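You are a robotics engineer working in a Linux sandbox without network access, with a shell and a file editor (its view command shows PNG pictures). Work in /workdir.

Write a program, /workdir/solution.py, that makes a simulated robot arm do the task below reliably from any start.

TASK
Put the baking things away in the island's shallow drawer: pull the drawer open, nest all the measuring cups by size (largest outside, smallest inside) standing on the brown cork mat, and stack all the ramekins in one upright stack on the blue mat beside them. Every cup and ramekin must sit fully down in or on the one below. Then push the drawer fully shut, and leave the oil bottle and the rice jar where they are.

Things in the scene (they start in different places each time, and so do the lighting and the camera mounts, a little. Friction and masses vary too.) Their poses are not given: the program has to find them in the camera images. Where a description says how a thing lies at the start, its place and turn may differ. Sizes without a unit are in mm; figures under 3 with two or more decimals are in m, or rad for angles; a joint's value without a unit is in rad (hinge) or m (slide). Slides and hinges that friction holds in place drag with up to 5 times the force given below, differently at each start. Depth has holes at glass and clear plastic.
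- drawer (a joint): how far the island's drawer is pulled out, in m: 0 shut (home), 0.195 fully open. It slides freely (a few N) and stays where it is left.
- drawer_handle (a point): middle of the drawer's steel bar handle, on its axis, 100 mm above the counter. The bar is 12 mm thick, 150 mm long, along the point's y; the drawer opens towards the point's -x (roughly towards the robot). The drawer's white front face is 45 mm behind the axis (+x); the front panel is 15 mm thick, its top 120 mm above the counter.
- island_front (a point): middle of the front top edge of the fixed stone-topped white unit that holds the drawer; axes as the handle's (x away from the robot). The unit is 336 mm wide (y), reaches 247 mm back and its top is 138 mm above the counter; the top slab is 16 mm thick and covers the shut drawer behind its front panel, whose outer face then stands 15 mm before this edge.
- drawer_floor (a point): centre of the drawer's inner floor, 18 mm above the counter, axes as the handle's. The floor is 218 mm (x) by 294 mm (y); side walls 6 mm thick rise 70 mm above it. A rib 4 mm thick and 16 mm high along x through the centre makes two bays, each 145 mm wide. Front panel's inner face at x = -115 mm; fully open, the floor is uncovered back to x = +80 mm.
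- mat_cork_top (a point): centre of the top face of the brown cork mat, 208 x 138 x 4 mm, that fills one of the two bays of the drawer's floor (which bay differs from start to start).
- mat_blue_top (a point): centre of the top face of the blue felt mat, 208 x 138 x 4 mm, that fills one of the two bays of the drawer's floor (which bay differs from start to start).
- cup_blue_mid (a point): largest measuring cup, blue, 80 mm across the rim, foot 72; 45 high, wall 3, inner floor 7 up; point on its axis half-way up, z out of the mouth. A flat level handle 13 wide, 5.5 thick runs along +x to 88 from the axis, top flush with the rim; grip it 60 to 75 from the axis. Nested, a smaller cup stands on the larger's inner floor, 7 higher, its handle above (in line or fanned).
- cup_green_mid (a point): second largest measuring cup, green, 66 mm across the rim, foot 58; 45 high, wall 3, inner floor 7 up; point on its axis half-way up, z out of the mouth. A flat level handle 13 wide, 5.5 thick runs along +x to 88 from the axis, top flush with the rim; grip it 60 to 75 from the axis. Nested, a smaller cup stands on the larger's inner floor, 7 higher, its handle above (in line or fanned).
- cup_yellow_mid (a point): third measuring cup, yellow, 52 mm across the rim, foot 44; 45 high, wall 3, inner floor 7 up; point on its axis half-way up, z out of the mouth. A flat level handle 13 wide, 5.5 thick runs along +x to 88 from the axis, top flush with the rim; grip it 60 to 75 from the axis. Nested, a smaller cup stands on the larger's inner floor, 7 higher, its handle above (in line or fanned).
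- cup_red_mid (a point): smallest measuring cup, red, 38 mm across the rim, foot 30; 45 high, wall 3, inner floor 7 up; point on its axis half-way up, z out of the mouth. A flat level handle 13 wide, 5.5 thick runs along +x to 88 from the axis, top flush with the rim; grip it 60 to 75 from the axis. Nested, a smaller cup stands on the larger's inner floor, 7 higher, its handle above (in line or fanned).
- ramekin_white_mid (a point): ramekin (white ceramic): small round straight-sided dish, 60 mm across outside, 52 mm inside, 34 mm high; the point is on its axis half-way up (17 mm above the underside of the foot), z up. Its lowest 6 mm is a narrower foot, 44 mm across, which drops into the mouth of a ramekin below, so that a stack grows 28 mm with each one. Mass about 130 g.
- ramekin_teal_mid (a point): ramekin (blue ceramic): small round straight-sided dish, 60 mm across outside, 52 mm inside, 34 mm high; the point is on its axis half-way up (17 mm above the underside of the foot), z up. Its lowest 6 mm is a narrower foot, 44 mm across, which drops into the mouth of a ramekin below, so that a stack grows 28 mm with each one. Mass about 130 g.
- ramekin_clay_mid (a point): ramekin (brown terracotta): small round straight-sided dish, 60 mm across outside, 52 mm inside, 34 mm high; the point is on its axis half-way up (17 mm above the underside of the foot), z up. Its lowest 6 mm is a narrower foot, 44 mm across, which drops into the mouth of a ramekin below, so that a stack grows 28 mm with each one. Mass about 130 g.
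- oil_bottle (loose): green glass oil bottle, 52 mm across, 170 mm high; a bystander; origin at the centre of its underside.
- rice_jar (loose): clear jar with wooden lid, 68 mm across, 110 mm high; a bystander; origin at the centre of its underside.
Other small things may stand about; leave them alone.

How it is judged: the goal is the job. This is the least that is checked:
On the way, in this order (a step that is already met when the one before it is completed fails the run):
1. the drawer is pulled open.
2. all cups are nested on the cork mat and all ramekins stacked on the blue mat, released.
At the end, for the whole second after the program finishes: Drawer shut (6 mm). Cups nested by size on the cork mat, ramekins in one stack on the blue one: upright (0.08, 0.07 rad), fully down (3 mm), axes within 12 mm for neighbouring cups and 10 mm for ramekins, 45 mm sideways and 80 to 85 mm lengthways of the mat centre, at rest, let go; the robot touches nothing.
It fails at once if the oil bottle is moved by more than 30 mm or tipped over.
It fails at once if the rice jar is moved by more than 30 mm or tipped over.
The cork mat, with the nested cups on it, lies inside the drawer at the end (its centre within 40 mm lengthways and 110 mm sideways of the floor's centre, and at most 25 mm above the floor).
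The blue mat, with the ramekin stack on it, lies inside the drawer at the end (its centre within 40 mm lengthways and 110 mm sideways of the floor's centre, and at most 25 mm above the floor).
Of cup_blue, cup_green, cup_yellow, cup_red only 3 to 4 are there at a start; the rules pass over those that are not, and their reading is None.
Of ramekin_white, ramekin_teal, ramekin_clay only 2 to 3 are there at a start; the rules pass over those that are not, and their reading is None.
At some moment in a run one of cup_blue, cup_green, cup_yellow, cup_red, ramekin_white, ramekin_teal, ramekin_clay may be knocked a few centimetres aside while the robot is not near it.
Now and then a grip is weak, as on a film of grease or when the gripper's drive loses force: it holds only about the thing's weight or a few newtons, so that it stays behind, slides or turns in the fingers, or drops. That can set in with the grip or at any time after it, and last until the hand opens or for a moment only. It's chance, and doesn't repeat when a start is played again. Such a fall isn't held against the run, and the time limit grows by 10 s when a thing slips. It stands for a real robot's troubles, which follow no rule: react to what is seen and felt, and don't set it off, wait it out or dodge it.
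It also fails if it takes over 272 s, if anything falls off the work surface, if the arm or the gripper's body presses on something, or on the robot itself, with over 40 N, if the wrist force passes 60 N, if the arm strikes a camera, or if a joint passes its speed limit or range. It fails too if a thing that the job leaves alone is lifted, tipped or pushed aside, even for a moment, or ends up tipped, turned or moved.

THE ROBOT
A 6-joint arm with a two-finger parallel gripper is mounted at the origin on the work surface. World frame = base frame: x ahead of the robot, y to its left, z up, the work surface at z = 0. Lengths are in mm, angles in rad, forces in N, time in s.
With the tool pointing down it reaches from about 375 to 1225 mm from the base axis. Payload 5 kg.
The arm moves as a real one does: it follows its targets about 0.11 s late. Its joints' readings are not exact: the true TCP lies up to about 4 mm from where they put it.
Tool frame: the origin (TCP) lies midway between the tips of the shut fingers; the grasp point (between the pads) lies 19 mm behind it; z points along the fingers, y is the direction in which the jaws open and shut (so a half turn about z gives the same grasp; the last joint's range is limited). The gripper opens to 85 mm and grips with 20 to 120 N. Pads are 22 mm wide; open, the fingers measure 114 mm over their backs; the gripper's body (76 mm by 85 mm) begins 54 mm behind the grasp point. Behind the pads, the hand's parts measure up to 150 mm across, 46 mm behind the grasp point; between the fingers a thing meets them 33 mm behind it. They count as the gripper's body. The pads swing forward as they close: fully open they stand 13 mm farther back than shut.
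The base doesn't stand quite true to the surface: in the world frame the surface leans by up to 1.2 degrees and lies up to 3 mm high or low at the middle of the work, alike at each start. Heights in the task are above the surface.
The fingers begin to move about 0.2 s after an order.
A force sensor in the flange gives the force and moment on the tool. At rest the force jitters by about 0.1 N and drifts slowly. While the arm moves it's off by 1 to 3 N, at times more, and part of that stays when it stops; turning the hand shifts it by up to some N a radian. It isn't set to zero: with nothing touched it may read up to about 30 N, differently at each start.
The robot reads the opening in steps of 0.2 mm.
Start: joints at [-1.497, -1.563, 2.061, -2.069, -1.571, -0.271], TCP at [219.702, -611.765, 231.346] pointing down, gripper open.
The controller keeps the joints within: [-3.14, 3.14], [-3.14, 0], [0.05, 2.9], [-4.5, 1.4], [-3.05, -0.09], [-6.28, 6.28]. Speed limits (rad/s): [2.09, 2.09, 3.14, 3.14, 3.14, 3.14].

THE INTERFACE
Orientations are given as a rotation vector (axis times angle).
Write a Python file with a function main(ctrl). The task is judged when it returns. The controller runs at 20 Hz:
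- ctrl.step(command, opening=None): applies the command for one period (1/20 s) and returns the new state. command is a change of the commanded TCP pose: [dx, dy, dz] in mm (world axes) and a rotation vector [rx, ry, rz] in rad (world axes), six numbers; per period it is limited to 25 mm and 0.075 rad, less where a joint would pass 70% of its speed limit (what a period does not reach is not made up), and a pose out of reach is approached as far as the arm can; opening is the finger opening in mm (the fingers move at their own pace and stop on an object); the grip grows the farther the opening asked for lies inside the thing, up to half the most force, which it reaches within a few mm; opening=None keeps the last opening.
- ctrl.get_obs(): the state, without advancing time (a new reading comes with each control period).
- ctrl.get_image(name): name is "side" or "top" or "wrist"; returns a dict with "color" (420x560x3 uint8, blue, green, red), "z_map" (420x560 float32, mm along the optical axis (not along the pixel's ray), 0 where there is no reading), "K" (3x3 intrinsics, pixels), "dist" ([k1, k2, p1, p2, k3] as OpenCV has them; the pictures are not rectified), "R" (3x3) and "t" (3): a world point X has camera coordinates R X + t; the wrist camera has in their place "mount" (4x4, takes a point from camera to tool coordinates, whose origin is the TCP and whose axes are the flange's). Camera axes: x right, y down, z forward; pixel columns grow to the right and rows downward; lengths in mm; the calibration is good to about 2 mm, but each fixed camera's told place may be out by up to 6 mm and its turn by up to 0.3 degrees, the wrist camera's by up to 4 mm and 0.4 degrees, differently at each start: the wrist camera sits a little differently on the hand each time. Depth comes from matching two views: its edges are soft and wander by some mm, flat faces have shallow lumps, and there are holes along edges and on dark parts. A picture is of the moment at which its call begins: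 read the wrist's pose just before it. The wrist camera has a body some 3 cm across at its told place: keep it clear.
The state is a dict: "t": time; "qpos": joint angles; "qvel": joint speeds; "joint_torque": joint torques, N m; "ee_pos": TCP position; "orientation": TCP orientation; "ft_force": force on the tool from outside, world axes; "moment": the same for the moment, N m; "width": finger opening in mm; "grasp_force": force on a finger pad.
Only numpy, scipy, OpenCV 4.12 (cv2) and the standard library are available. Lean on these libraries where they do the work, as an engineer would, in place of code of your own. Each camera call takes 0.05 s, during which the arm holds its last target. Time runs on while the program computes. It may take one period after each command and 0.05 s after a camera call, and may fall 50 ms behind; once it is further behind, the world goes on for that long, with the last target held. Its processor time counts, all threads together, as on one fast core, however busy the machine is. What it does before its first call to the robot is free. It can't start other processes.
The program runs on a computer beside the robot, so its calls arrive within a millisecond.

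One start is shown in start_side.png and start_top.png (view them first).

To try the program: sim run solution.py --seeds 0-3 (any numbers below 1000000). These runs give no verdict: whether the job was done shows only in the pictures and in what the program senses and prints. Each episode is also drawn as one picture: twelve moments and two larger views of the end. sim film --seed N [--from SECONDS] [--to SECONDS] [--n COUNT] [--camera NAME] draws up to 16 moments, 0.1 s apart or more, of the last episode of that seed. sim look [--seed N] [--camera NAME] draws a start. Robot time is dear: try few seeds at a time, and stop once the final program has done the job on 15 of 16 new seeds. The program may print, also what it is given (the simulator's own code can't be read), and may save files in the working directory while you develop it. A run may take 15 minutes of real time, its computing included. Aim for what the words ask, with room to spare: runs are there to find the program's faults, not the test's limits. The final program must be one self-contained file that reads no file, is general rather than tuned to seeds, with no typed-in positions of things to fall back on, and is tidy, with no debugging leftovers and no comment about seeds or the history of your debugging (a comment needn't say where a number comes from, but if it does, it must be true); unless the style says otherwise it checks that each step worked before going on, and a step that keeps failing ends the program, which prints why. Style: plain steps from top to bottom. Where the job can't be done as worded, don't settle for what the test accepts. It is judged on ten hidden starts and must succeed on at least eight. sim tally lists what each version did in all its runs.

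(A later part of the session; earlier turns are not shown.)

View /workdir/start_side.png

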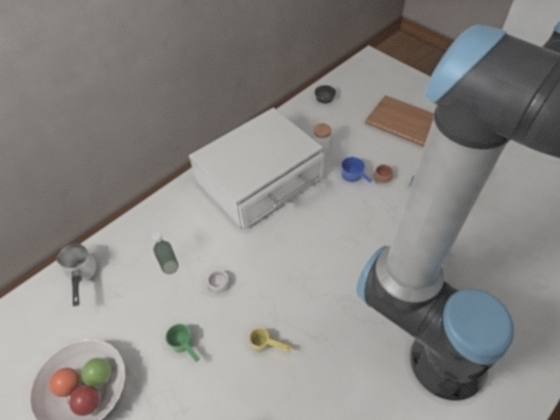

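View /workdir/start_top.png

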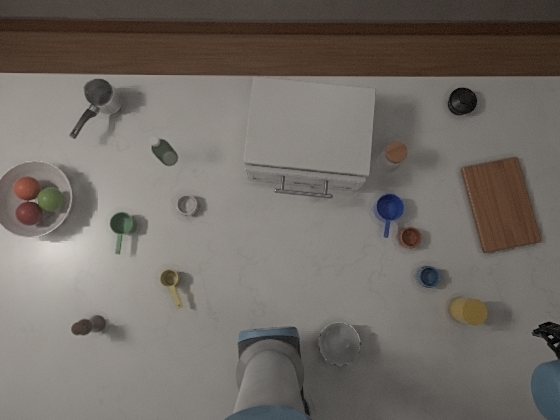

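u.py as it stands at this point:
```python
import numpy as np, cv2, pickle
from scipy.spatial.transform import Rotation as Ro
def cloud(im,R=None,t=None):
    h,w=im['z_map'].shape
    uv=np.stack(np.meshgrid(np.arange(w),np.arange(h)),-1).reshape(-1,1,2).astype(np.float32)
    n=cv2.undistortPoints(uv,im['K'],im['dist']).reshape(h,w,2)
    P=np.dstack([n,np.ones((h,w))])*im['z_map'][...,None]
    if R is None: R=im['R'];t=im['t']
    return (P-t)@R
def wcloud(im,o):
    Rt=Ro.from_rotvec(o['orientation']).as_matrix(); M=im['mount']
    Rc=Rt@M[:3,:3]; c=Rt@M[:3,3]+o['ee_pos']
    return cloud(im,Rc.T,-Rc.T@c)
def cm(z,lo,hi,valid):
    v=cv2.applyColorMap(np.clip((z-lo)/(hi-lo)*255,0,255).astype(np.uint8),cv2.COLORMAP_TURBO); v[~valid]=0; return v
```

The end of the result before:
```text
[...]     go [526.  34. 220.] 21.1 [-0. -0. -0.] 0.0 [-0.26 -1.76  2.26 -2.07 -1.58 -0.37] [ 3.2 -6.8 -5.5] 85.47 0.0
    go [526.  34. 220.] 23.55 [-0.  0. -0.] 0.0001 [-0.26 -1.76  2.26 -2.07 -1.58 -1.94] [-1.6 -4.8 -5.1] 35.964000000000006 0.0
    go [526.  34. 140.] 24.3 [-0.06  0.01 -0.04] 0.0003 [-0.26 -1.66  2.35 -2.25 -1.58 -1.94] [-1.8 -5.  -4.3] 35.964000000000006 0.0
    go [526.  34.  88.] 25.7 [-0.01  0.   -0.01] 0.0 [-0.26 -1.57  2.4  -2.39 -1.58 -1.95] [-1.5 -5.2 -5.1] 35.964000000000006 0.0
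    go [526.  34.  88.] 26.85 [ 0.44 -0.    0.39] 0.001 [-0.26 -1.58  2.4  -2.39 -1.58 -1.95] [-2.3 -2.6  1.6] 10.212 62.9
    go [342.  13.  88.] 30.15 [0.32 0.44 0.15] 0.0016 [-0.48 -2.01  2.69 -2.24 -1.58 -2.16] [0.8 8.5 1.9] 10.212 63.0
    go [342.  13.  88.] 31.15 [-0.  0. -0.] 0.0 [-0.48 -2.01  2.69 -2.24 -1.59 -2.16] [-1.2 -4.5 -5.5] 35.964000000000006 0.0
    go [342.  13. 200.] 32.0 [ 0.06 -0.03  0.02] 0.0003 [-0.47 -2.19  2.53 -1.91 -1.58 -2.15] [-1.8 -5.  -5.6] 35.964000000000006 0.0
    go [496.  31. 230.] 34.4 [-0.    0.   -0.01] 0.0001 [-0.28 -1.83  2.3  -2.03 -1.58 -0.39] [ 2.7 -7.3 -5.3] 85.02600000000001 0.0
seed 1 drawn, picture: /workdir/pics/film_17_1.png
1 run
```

```bash
cd /workdir; cat > t3.py <<'E'
from u import *
Rs,org,log,tr=pickle.load(open('d/survey.pkl','rb'))
def pair(e,lo=-10,hi=60):
    tag,o,im=e; S=((wcloud(im,o) if 'mount' in im else cloud(im))-org)@Rs
    return np.hstack([im['color'],cm(S[...,2],lo,hi,im['z_map']>0)])
lo=[pair(e) for e in log if e[0]=='lo']+[pair(log[0])]
cv2.imwrite('m.png',np.vstack([np.hstack(lo[i:i+2]) for i in range(0,8,2)]))
lo=[pair(e,-10,150) for e in log[14:]]
cv2.imwrite('m2.png',np.vstack([np.hstack(lo[i:i+2]) for i in range(0,8,2)]))
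for o in tr:
    if 25.6<o['t']<31.2 and round(o['t']*20)%2==0: print(round(o['t'],2),o['ee_pos'].round(1),o['ft_force'].round(1),round(o['width'],1),round(o['grasp_force'],1))
E
python3 t3.py
```

View /workdir/m.png

View /workdir/m2.png

```text
25.7 [527.3  34.8  82. ] [-1.5 -5.2 -5.1] 36.0 0.0
25.8 [527.3  34.8  82. ] [-1.6 -5.1 -5. ] 36.0 0.0
25.9 [527.3  34.8  82. ] [-1.6 -5.  -4.9] 36.0 0.0
26.0 [527.3  34.8  82. ] [-1.6 -5.1 -5.2] 30.2 0.0
26.1 [527.7  34.7  82.2] [ 3.  -3.1 -5. ] 15.3 1.8
26.2 [527.7  34.8  82.4] [-2.7 -2.5  1.7] 10.2 63.0
26.3 [527.7  34.8  82.4] [-2.3 -2.6  1.6] 10.2 62.9
26.4 [527.7  34.8  82.4] [-2.1 -2.5  1.5] 10.2 62.9
26.5 [527.7  34.8  82.4] [-2.4 -2.5  1.5] 10.2 62.9
26.6 [527.7  34.8  82.4] [-2.3 -2.6  1.5] 10.2 62.9
26.7 [527.7  34.8  82.4] [-2.3 -2.6  1.5] 10.2 62.9
26.8 [527.7  34.8  82.4] [-2.4 -2.8  1.6] 10.2 62.9
27.0 [527.7  34.7  82.4] [ 0.3 -2.4 -0.7] 10.2 62.6
27.1 [527.2  34.7  82.4] [ 2.1 -2.5 -2.7] 10.2 62.4
27.2 [525.7  34.5  82.4] [ 2.5 -2.3 -2.7] 10.2 62.4
27.3 [523.1  34.2  82.5] [ 2.4 -2.  -2.9] 10.2 62.4
27.4 [519.6  33.9  82.5] [ 2.7 -1.2 -2.9] 10.2 62.4
27.5 [515.1  33.4  82.6] [ 2.3 -1.8 -2.8] 10.2 62.4
27.6 [509.7  32.8  82.7] [ 3.1 -1.2 -2.8] 10.2 62.4
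27.7 [503.4  32.1  82.7] [ 3.2 -1.  -3.7] 10.2 62.3
27.8 [496.4  31.4  82.8] [ 2.1 -0.8 -4.1] 10.2 62.3
27.9 [488.8  30.5  82.9] [ 2.6 -0.1 -4.7] 10.2 62.2
28.0 [480.5  29.6  83. ] [ 2.7 -0.4 -3.9] 10.2 62.2
28.1 [471.7  28.6  83.1] [ 3.   1.5 -4. ] 10.2 62.2
28.2 [462.5  27.6  83.3] [ 2.5  1.8 -4.7] 10.2 62.2
28.3 [453.   26.6  83.4] [ 2.6  1.7 -4.8] 10.2 62.2
28.4 [443.3  25.5  83.5] [ 2.3  1.9 -4.3] 10.2 62.2
28.5 [433.5  24.4  83.7] [ 3.1  2.9 -3.5] 10.2 62.3
28.6 [423.8  23.4  83.8] [ 2.4  2.4 -3.7] 10.2 62.3
28.7 [414.2  22.3  84. ] [ 1.8  3.6 -4.1] 10.2 62.3
28.8 [404.8  21.3  84.1] [ 2.   5.  -2.6] 10.2 62.4
28.9 [395.8  20.3  84.2] [ 2.   5.  -2.5] 10.2 62.4
29.0 [387.2  19.3  84.4] [ 2.3  6.2 -1.4] 10.2 62.5
29.1 [379.2  18.5  84.5] [ 1.8  6.4 -2.5] 10.2 62.5
29.2 [371.9  17.6  84.6] [ 1.1  6.5 -1. ] 10.2 62.6
29.3 [365.3  16.9  84.7] [0.4 7.2 0.2] 10.2 62.8
29.4 [359.4  16.2  84.8] [0.9 8.3 0.3] 10.2 62.9
29.5 [354.5  15.7  84.9] [1.  8.5 1.4] 10.2 62.9
29.6 [350.4  15.3  85. ] [1.5 8.4 1.9] 10.2 63.0
29.7 [347.3  14.9  85. ] [1.2 8.7 1.9] 10.2 63.0
29.8 [345.2  14.7  85.1] [0.5 8.6 2. ] 10.2 63.0
29.9 [344.2  14.6  85.1] [1.  8.9 2.1] 10.2 63.0
30.0 [343.9  14.5  85.1] [1.2 8.7 1.6] 10.2 63.0
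30.1 [343.8  14.5  85.1] [0.8 8.5 1.8] 10.2 63.0
30.3 [343.8  14.5  85.1] [1.  8.5 1.8] 10.2 63.0
30.4 [343.8  14.5  85.1] [1.1 8.6 1.6] 10.2 63.0
30.5 [343.5  14.1  84.9] [-1.2 -4.7 -5.2] 23.5 0.0
30.6 [343.5  14.1  84.9] [-1.1 -4.6 -5.4] 35.7 0.0
30.7 [343.5  14.1  84.9] [-1.2 -4.5 -5.5] 36.0 0.0
30.8 [343.5  14.1  84.9] [-1.2 -4.6 -5.4] 36.0 0.0
30.9 [343.5  14.1  84.9] [-1.3 -4.7 -5.5] 36.0 0.0
31.0 [343.5  14.1  84.9] [-1.1 -4.6 -5.4] 36.0 0.0
31.1 [343.5  14.1  84.9] [-1.  -4.8 -5.3] 36.0 0.0
```

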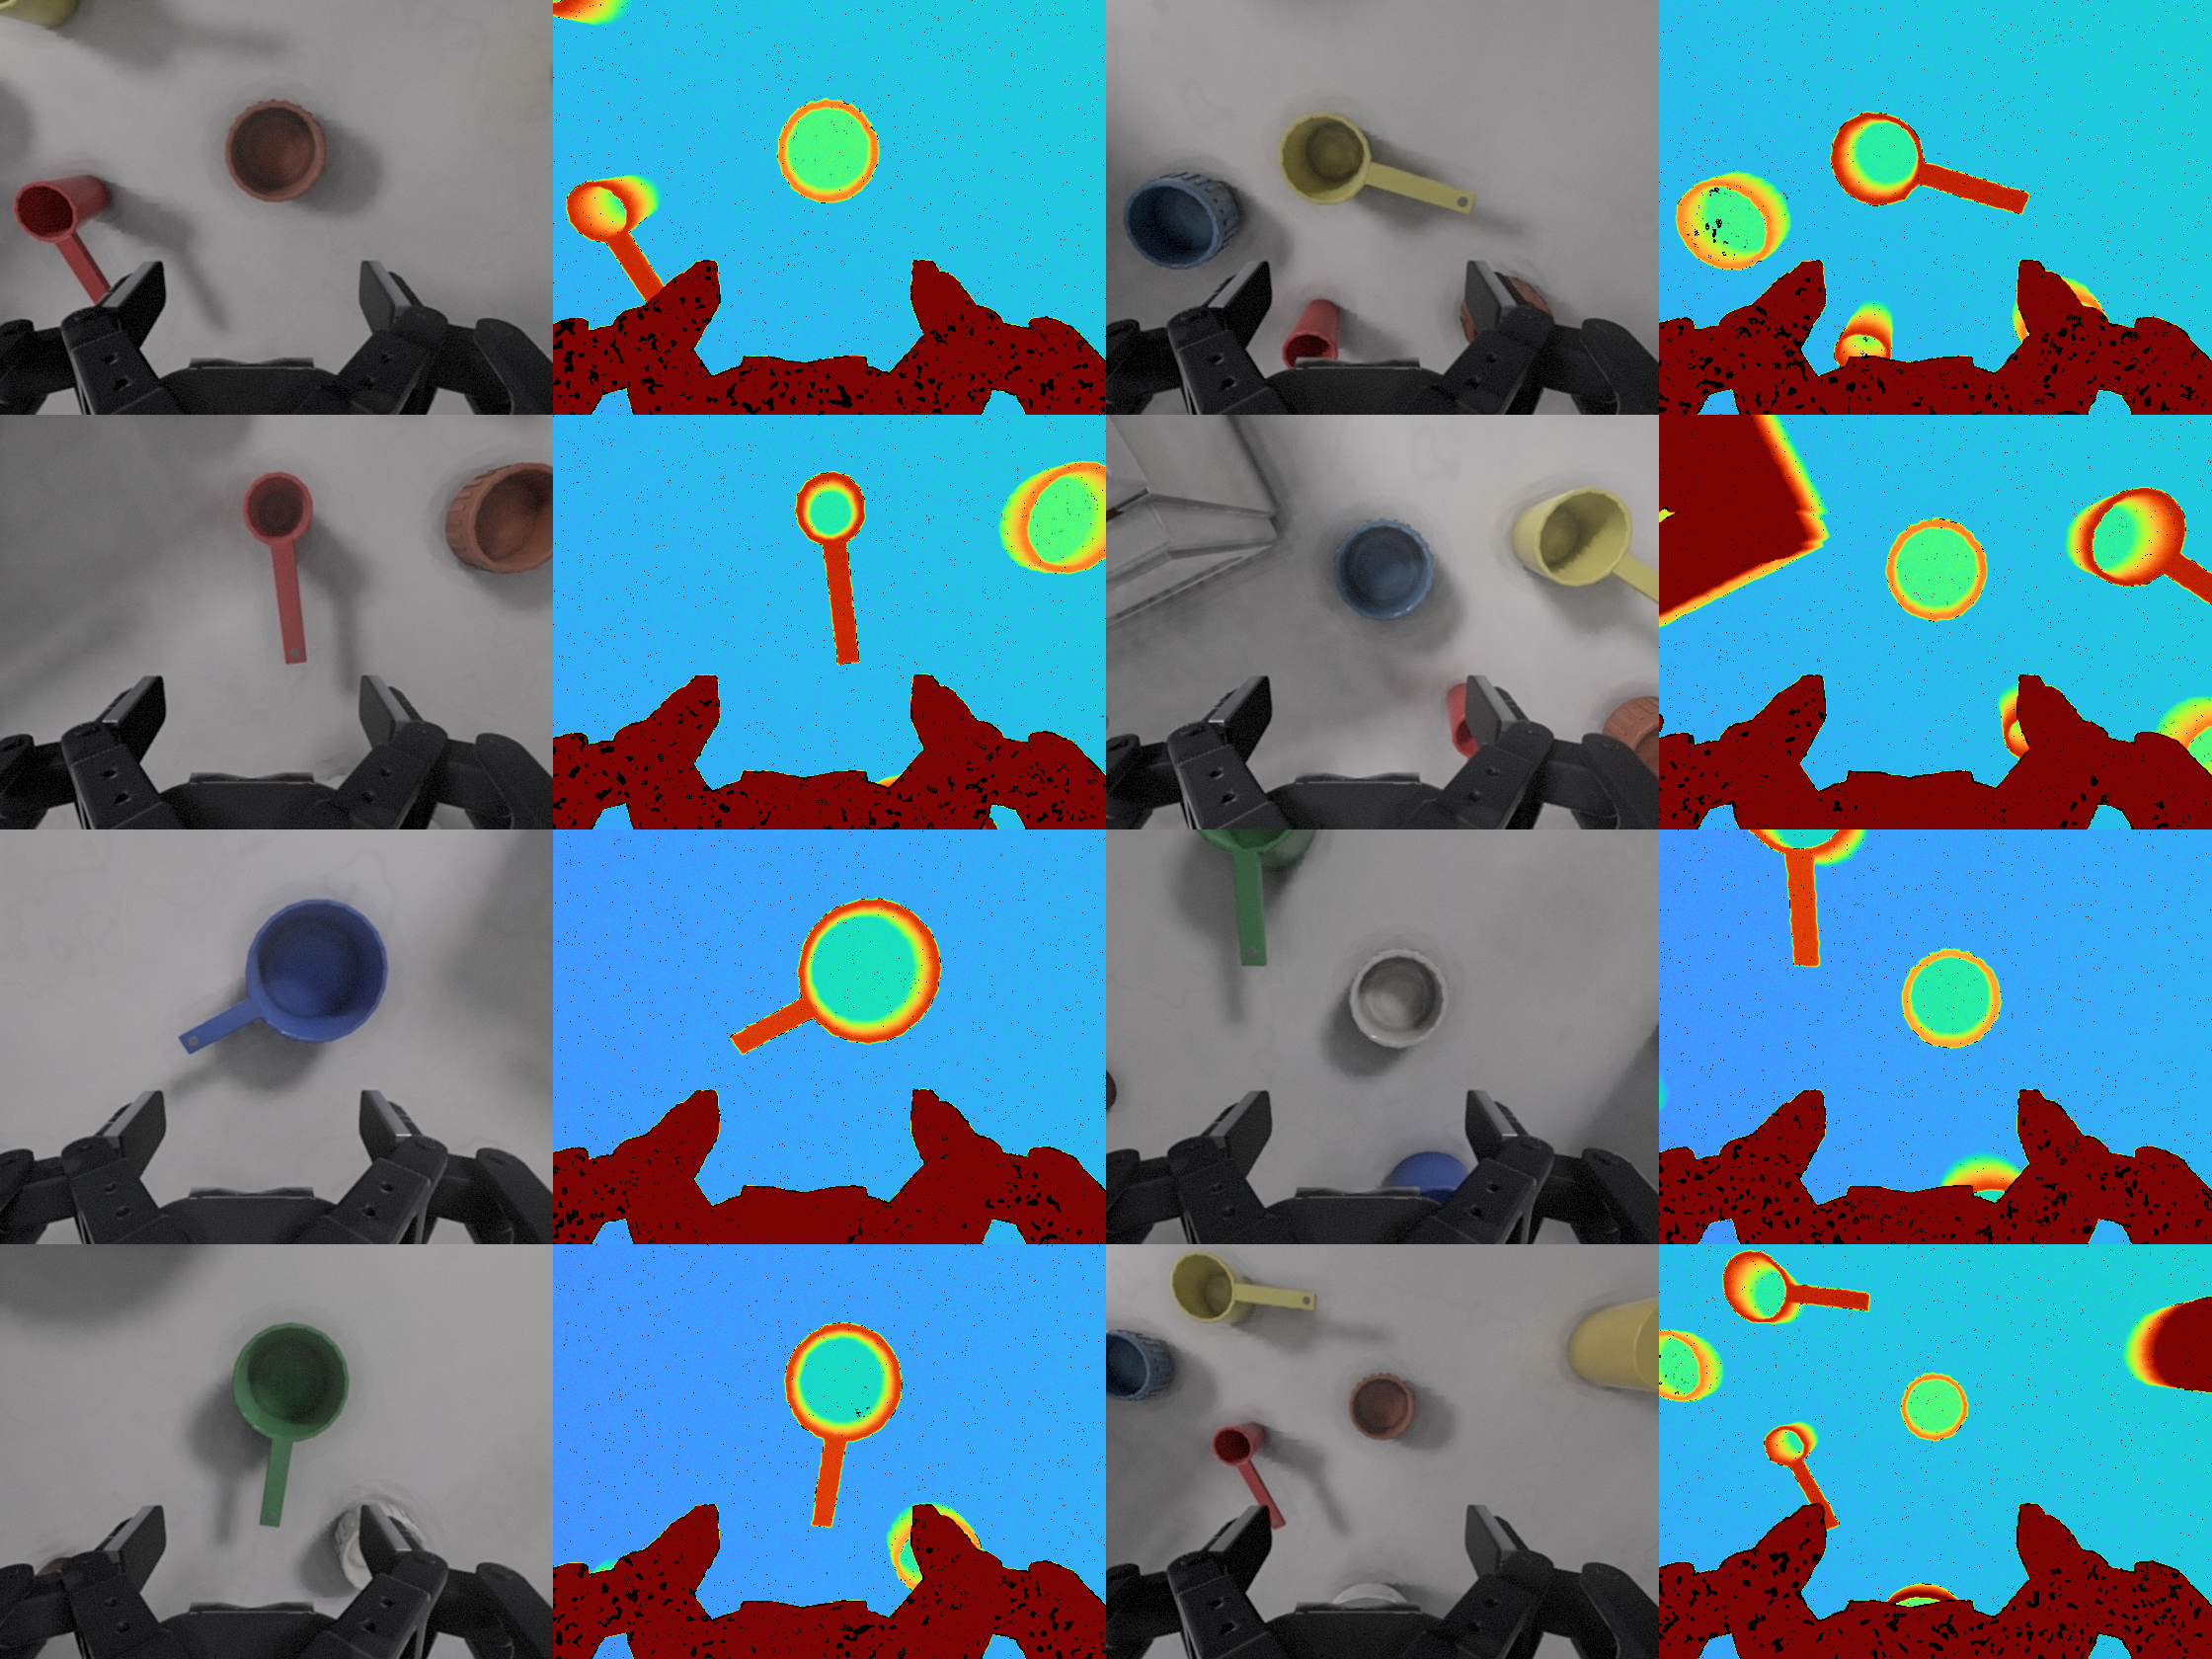

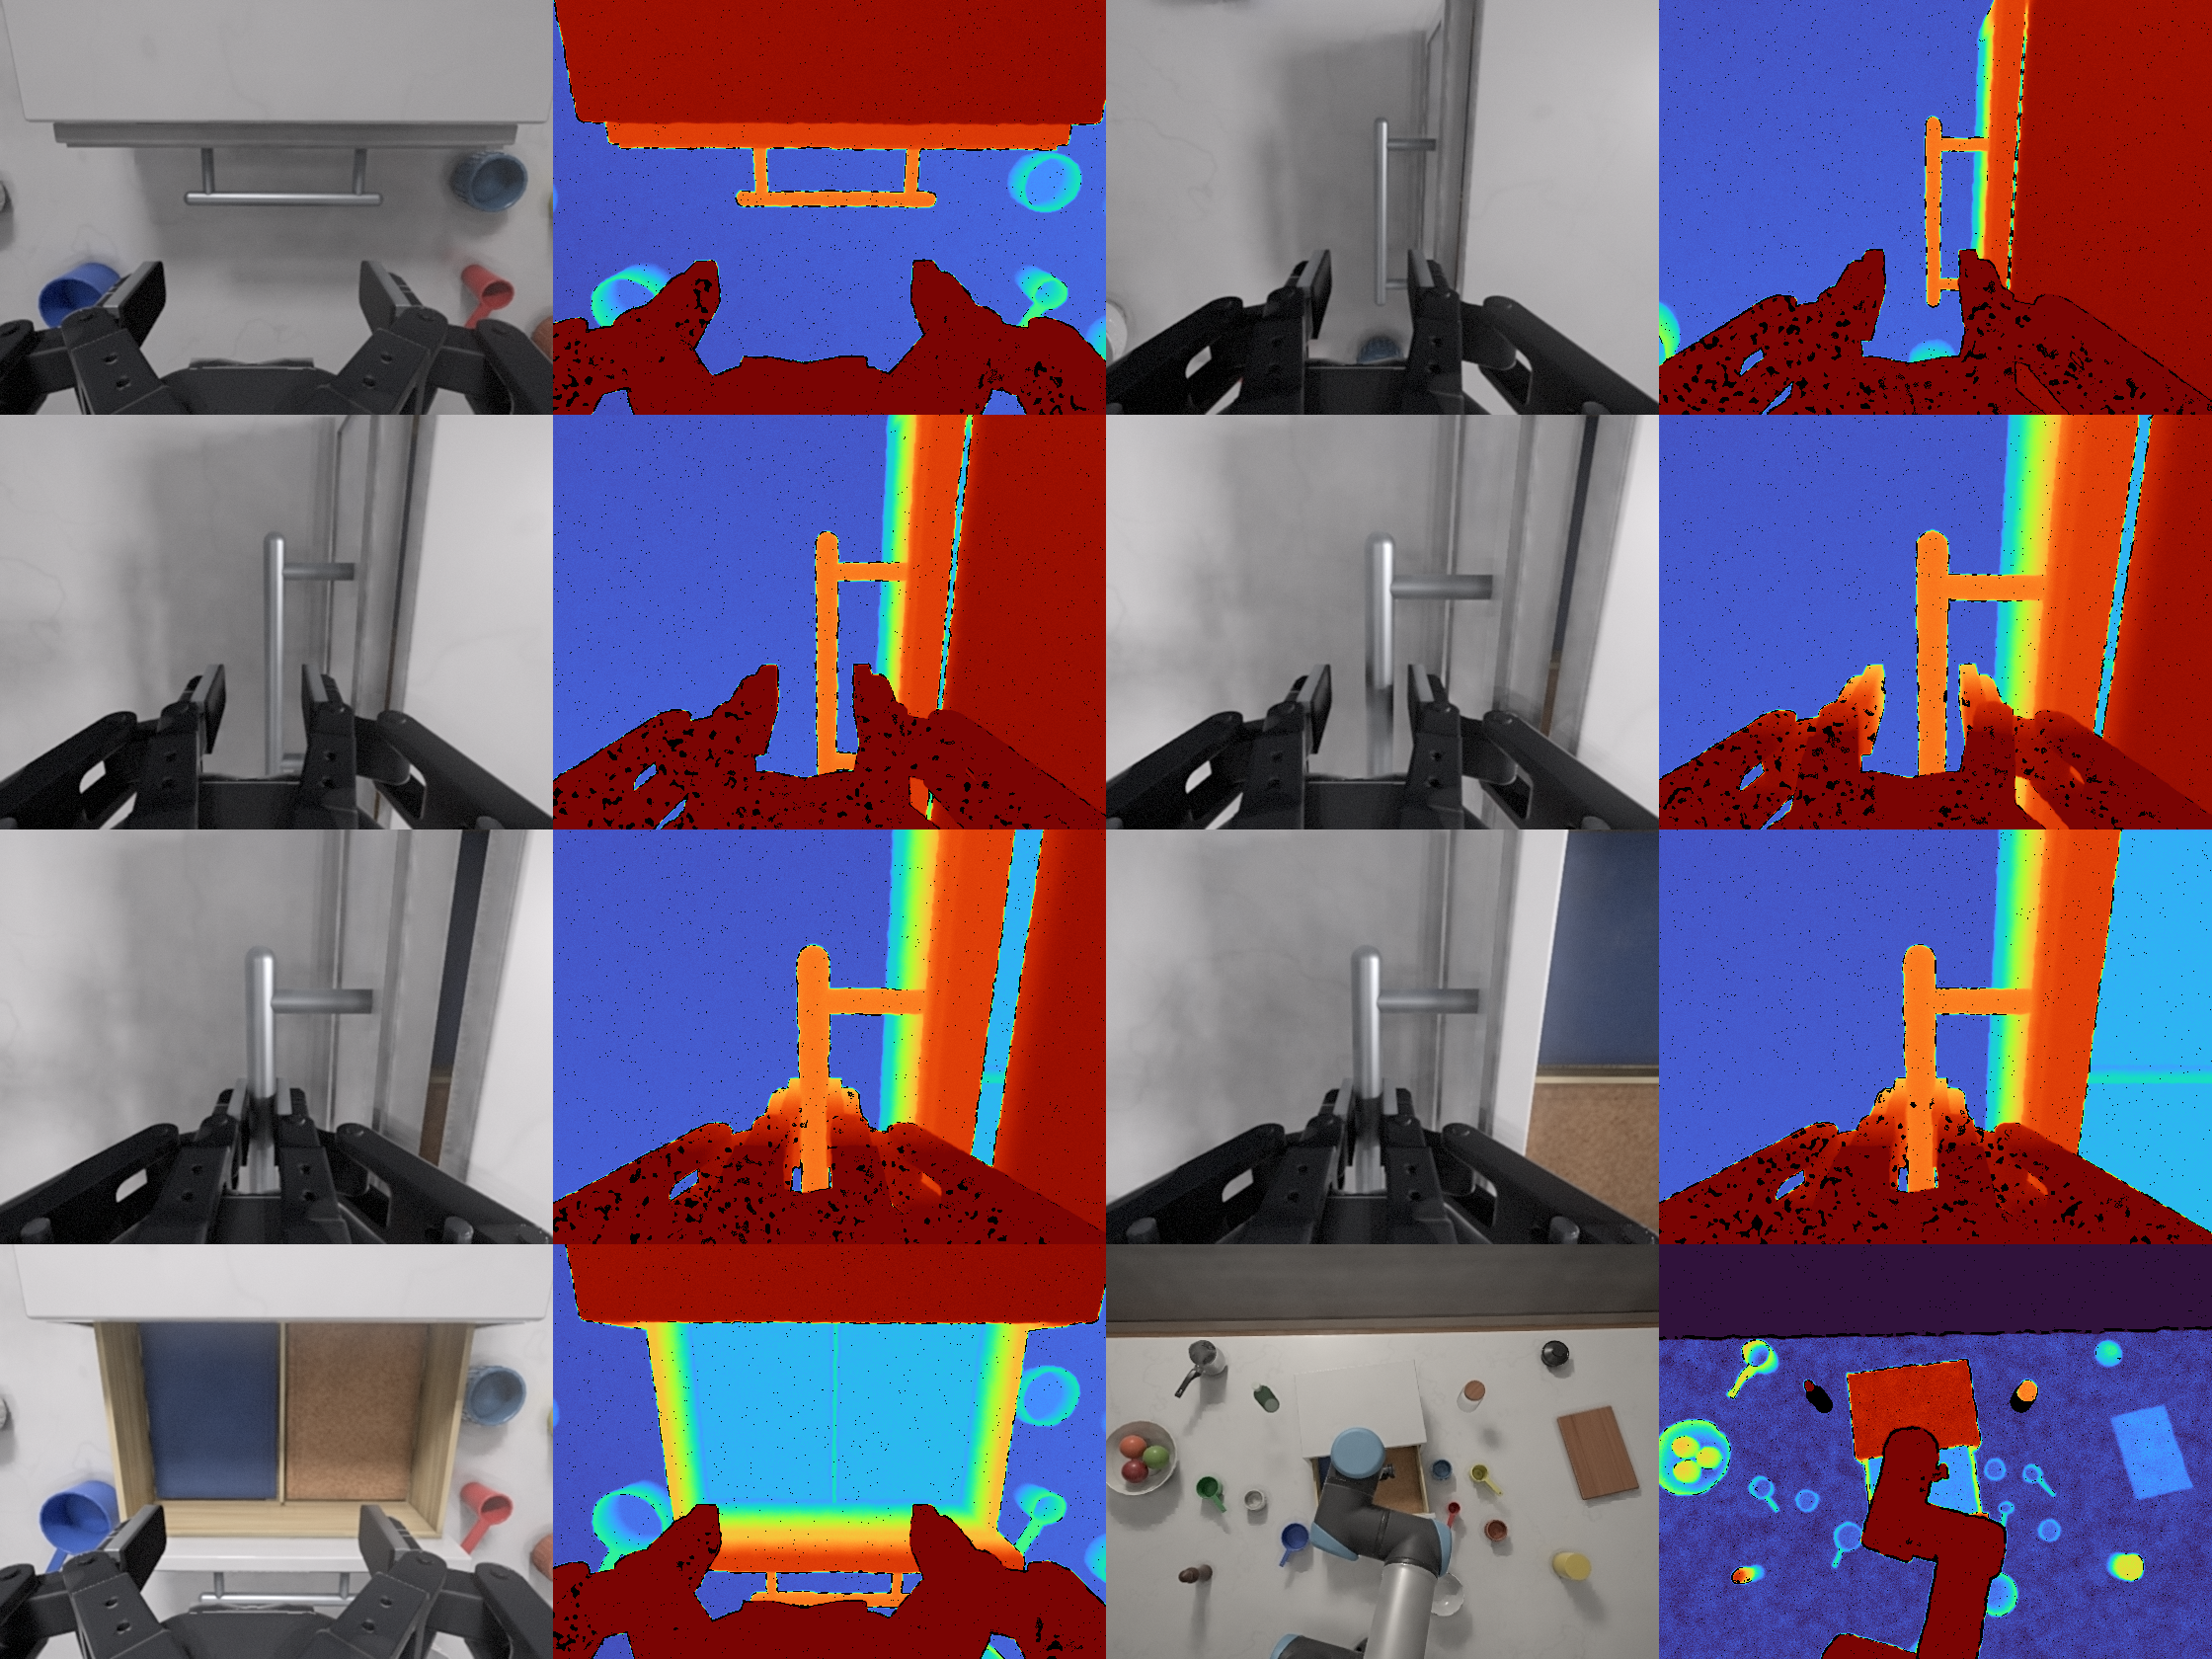

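```bash
cd /workdir; cat > t4.py <<'E'
from u import *
Rs,org,log,tr=pickle.load(open('d/survey.pkl','rb'))
ims=[]
for i in (14,15,18):
    tag,o,im=log[i]; M=im['mount']
    T=cloud(im,M[:3,:3].T,-M[:3,:3].T@M[:3,3])[im['z_map']>0]
    T=T[T[:,2]<5]
    a=np.zeros((600,800,3),np.uint8)
    c=cm(T[:,0][:,None],-40,40,np.ones((len(T),1),bool))[:,0]
    u=(T[:,1]*4+400).astype(int); v=(T[:,2]*4+560).astype(int); k=(u>0)&(u<800)&(v>0)&(v<600)
    a[v[k],u[k]]=c[k]
    for y in range(-100,101,20): cv2.line(a,(400+4*y,0),(400+4*y,600),(60,60,60))
    for z in range(-140,1,20): cv2.line(a,(0,560+4*z),(800,560+4*z),(60,60,60))
    ims.append(a)
    print(tag,o['width'])
    if i<18:
      for z in range(-110,0,8):
        s=T[(T[:,2]>z)&(T[:,2]<z+8)]
        if len(s)>20: print(z,np.percentile(s[:,1],[.3,99.7]).round(),np.percentile(s[:,0],[1,50,99.]).round())
cv2.imwrite('m.png',np.hstack(ims))
E
python3 t4.py
cat > t5.py <<'E'
exec(open('t1.py').read().split('rows=[]')[0])
for f in sorted(glob.glob('d/p_*')):
    D=pickle.load(open(f,'rb')); im=D['top']; P=cloud(im); v=im['z_map']>0
    c=plane(P[v]); H=P[...,2]-P[...,:2]@c[:2]-c[2]
    L,N=ni.label(v&(abs(H-138)<8)); k=L==np.argmax(np.bincount(L.ravel())[1:])+1
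    (cx,cy),wh,a=cv2.minAreaRect(P[k][:,:2].astype(np.float32)); a=np.radians((a+45)%90-45)
    R=np.array([[np.cos(a),-np.sin(a)],[np.sin(a),np.cos(a)]]); Q=(P[...,:2]-[cx,cy])@R+[123.5,0]
    m=cv2.morphologyEx((v&(H>14)).astype(np.uint8),cv2.MORPH_CLOSE,np.ones((3,3))); L,n=ni.label(m); s=''
    for i in range(1,n+1):
        k=(L==i)&v
        if k.sum()<40 or np.percentile(H[k],95)>48: continue
        r=cv2.minAreaRect(Q[k].astype(np.float32))
        if max(r[1])>140 or min(r[1])>95 or abs(r[0][1])>300: continue
        if max(r[1])<80: s+=f' R{np.round(r[0])}'
        else:
            q=Q[k]; tip=q[np.argmax(np.linalg.norm(q-q.mean(0),axis=1))]; s+=f' C{q.mean(0).round()}tip{tip.round()}'
    print(f[4:-4],round(cx-123),round(cy),round(np.degrees(a)),s)
E
python3 t5.py
```

View /workdir/m.png

```text
handle0 85.47
-102 [-30.  27.] [16. 19. 20.]
-94 [-36.  62.] [ 9. 16. 19.]
-86 [-43.  68.] [ 1. 11. 18.]
-78 [-71.  71.] [-9. 10. 17.]
-70 [-71.  72.] [-11.   6.  13.]
-62 [-74.  85.] [-19.  11.  14.]
-54 [-82.  82.] [-26.   8.  11.]
-46 [-83.  99.] [-28.   7.  11.]
-38 [-88.  93.] [-17.   6.  11.]
-30 [-104.  105.] [-18.   6.  11.]
-22 [-109.   75.] [-24.   3.  11.]
-14 [-106.  100.] [-70.  -5.   8.]
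-6 [-81.  98.] [-48.  -6.   4.]
handle90 35.964000000000006
-102 [-23.  19.] [17. 19. 20.]
-94 [-54.  61.] [ 9. 12. 19.]
-86 [-60.  60.] [-1. 11. 18.]
-78 [-61.  60.] [-9. 11. 17.]
-70 [-63.  66.] [-12.  11.  17.]
-62 [-61.  57.] [-12.   3.  13.]
-54 [-74.  69.] [-19.  11.  14.]
-46 [-90.  76.] [-27.   7.  13.]
-38 [-87.  74.] [-31.   8.  11.]
-30 [-72.  89.] [-37.   7.  11.]
-22 [-79.  85.] [-35.   7.  11.]
-14 [-60. 110.] [-28.   6.  11.]
-6 [-89. 102.] [-78.  -3.  10.]
grip 10.212
11998 679 -97 -5  C[593. 187.]tip[599. 144.] C[-123. -174.]tip[-190. -196.]
12555 688 0 0  R[ -70. -287.] C[-226. -286.]tip[-295. -297.]
13947 637 -87 -1  C[ -13. -292.]tip[ -70. -316.] R[-107. -198.] C[-226. -193.]tip[-292. -178.]
18192 638 -17 -6  R[ -44. -236.] C[-333.  294.]tip[-388.  252.]
20592 587 56 6  R[ -61. -221.] C[-205. -221.]tip[-260. -195.] C[-215.  241.]tip[-280.  281.]
22487 641 6 -2  C[-110.  232.]tip[-175.  264.]
25613 682 22 -3  R[-162.  138.]
25647 578 -113 -17  C[  80. -276.]tip[  17. -280.] R[-156.  249.] R[ -78. -156.] C[-307.  214.]tip[-368.  185.]
39969 583 -120 -16  R[ -21. -251.] C[-186. -278.]tip[-251. -290.]
41569 621 83 3  R[ -5. 281.] C[-115.  238.]tip[-183.  229.] C[-205. -242.]tip[-277. -246.]
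4439 642 107 12  R[-132.  202.] C[-254.  266.]tip[-322.  289.]
54489 637 -24 2  R[-88. 236.] C[-221. -193.]tip[-289. -188.]
63992 634 65 6  R[-139.  185.] C[-265.  240.]tip[-332.  264.]
80910 575 35 2  C[ 55. 288.]tip[ -7. 269.] R[-51. 275.] C[-117. -273.]tip[-180. -241.]
```

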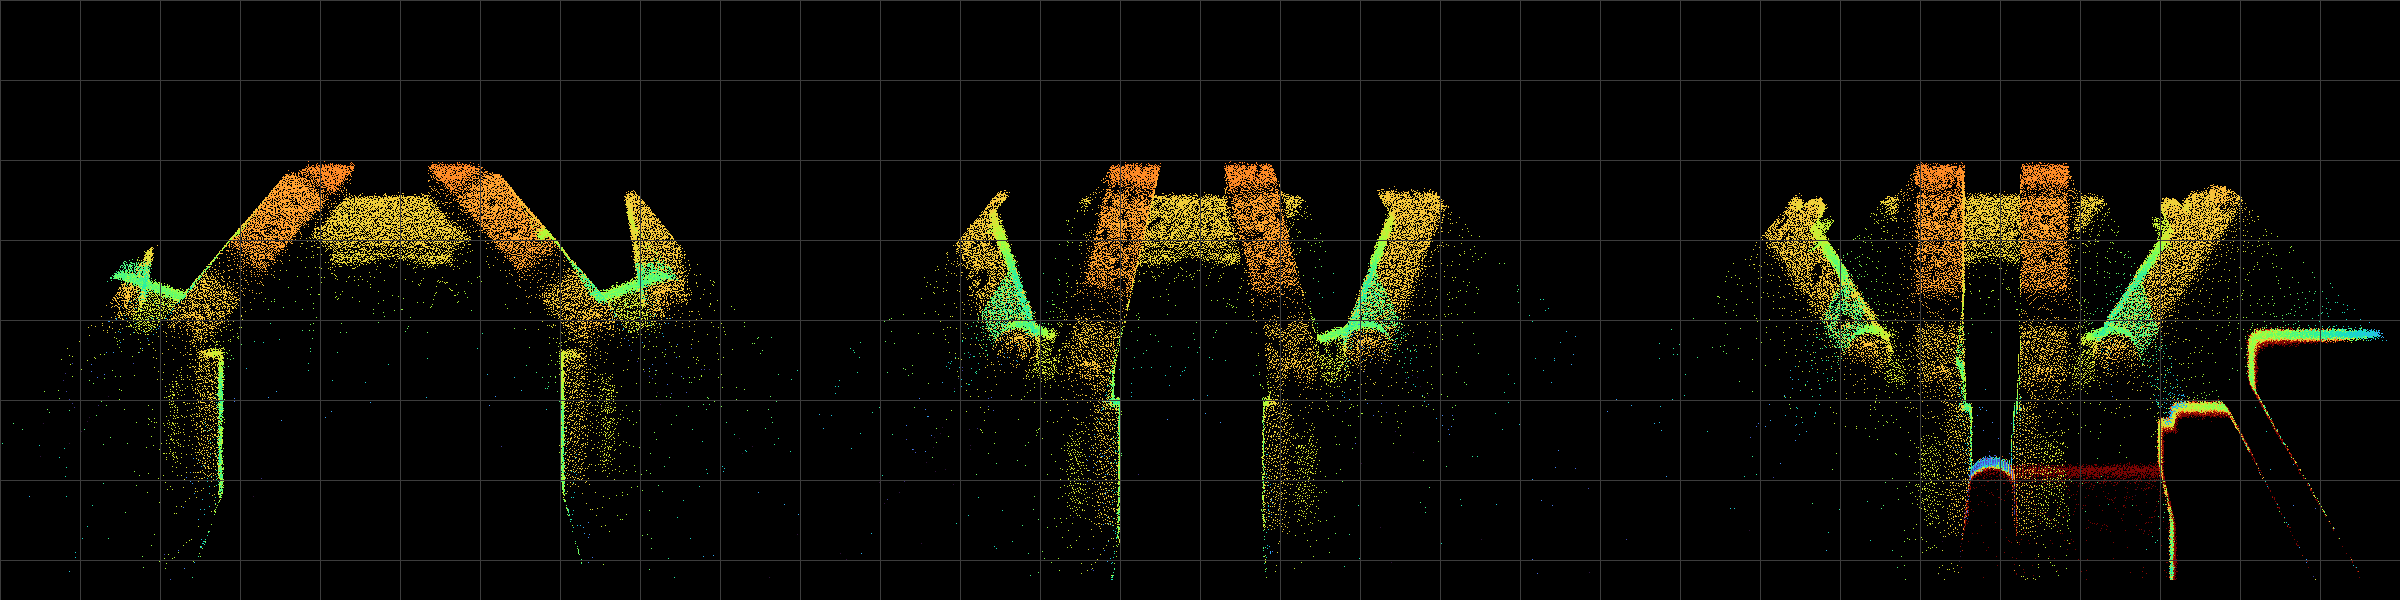

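```bash
cd /workdir; cat > t6.py <<'E'
from u import *
from scipy.optimize import least_squares
Rs,org,log,tr=pickle.load(open('d/survey.pkl','rb'))
spec=[(28,34),(24.5,45),(17.5,45),(28,34),(38.5,45),(28,34),(31.5,45)]
ims=[[],[]]
for i,(r,h) in enumerate(spec):
  for j in (0,1):
    tag,o,im=log[2*i+j]; S=((wcloud(im,o)-org)@Rs)[im['z_map']>0]
    tcp=(o['ee_pos']-org)@Rs; c=tcp[:2]*(1+(20,40)[j]/np.linalg.norm(tcp[:2]))
    S=S[(np.linalg.norm(S[:,:2]-c,axis=1)<75)&(S[:,2]<70)]; g=np.median(S[S[:,2]<14,2]); S[:,2]-=g
    p=S[S[:,2]>h-4,:2]
    b=min((least_squares(lambda c:np.linalg.norm(p-c,axis=1)-r,c+d,loss='cauchy') for d in ([0,0],[20,0],[-20,0],[0,20],[0,-20])),key=lambda s:s.cost)
    print(i,tag,b.x.round(1),round(g,1))
    rho=np.linalg.norm(S[:,:2]-b.x,axis=1); a=np.zeros((360,300,3),np.uint8)
    for x in range(0,60,10): cv2.line(a,(x*6,0),(x*6,360),(70,70,70)); cv2.line(a,(0,330-x*6),(300,330-x*6),(70,70,70))
    u=(rho*6).astype(int); v=(330-S[:,2]*6).astype(int); k=(u<300)&(v>0)&(v<360); a[v[k],u[k]]=255; ims[j].append(a)
cv2.imwrite('m.png',np.vstack([np.hstack(x) for x in ims]))
# drawer cross sections
a=0.112;R=np.array([[np.cos(a),-np.sin(a)],[np.sin(a),np.cos(a)]]);out=[]
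for i in (14,20):
    tag,o,im=log[i]; S=((wcloud(im,o)-org)@Rs)[im['z_map']>0]; Q=(S[:,:2]-[708.4,54.6])@R+[123.5,0]
    A=np.zeros((400,1000,3),np.uint8);B=A.copy()
    for x in range(0,1000,50): cv2.line(A,(x,0),(x,400),(70,70,70));cv2.line(A,(0,x),(1000,x),(70,70,70))
    B=A.copy()
    k=(abs(Q[:,1])<40)&(S[:,2]<150)&(Q[:,0]>-300)&(Q[:,0]<90)&(S[:,2]>-5); A[(380-S[k,2]*2.5).astype(int),(Q[k,0]*2.5+750).astype(int)]=255
    k=(abs(Q[:,1])<199)&(S[:,2]<150)&(Q[:,0]>(-12 if i==14 else -100))&(Q[:,0]<(-4 if i==14 else -20))&(S[:,2]>-5); B[(380-S[k,2]*2.5).astype(int),(Q[k,1]*2.5+500).astype(int)]=255
    out.append(np.hstack([A,B]))
cv2.imwrite('m2.png',np.vstack(out))
E
python3 t6.py
```

View /workdir/m.png

View /workdir/m2.png

```text
0 hi [ 374.6 -339.1] 8.5
0 lo [ 374.5 -339.3] 8.3
1 hi [ 493.8 -313. ] 8.9
1 lo [ 538.7 -299.8] 8.6
2 hi [ 397.2 -217. ] 7.9
2 lo [ 403.4 -219. ] 7.6
3 hi [ 555.5 -190.8] 8.1
3 lo [ 555.4 -191. ] 7.9
4 hi [366.1 236.1] 5.8
4 lo [366.2 236. ] 5.5
5 hi [477.1 360.1] 5.2
5 lo [477.1 360. ] 4.9
6 hi [512.9 488.9] 4.9
6 lo [513.  488.8] 4.8
```

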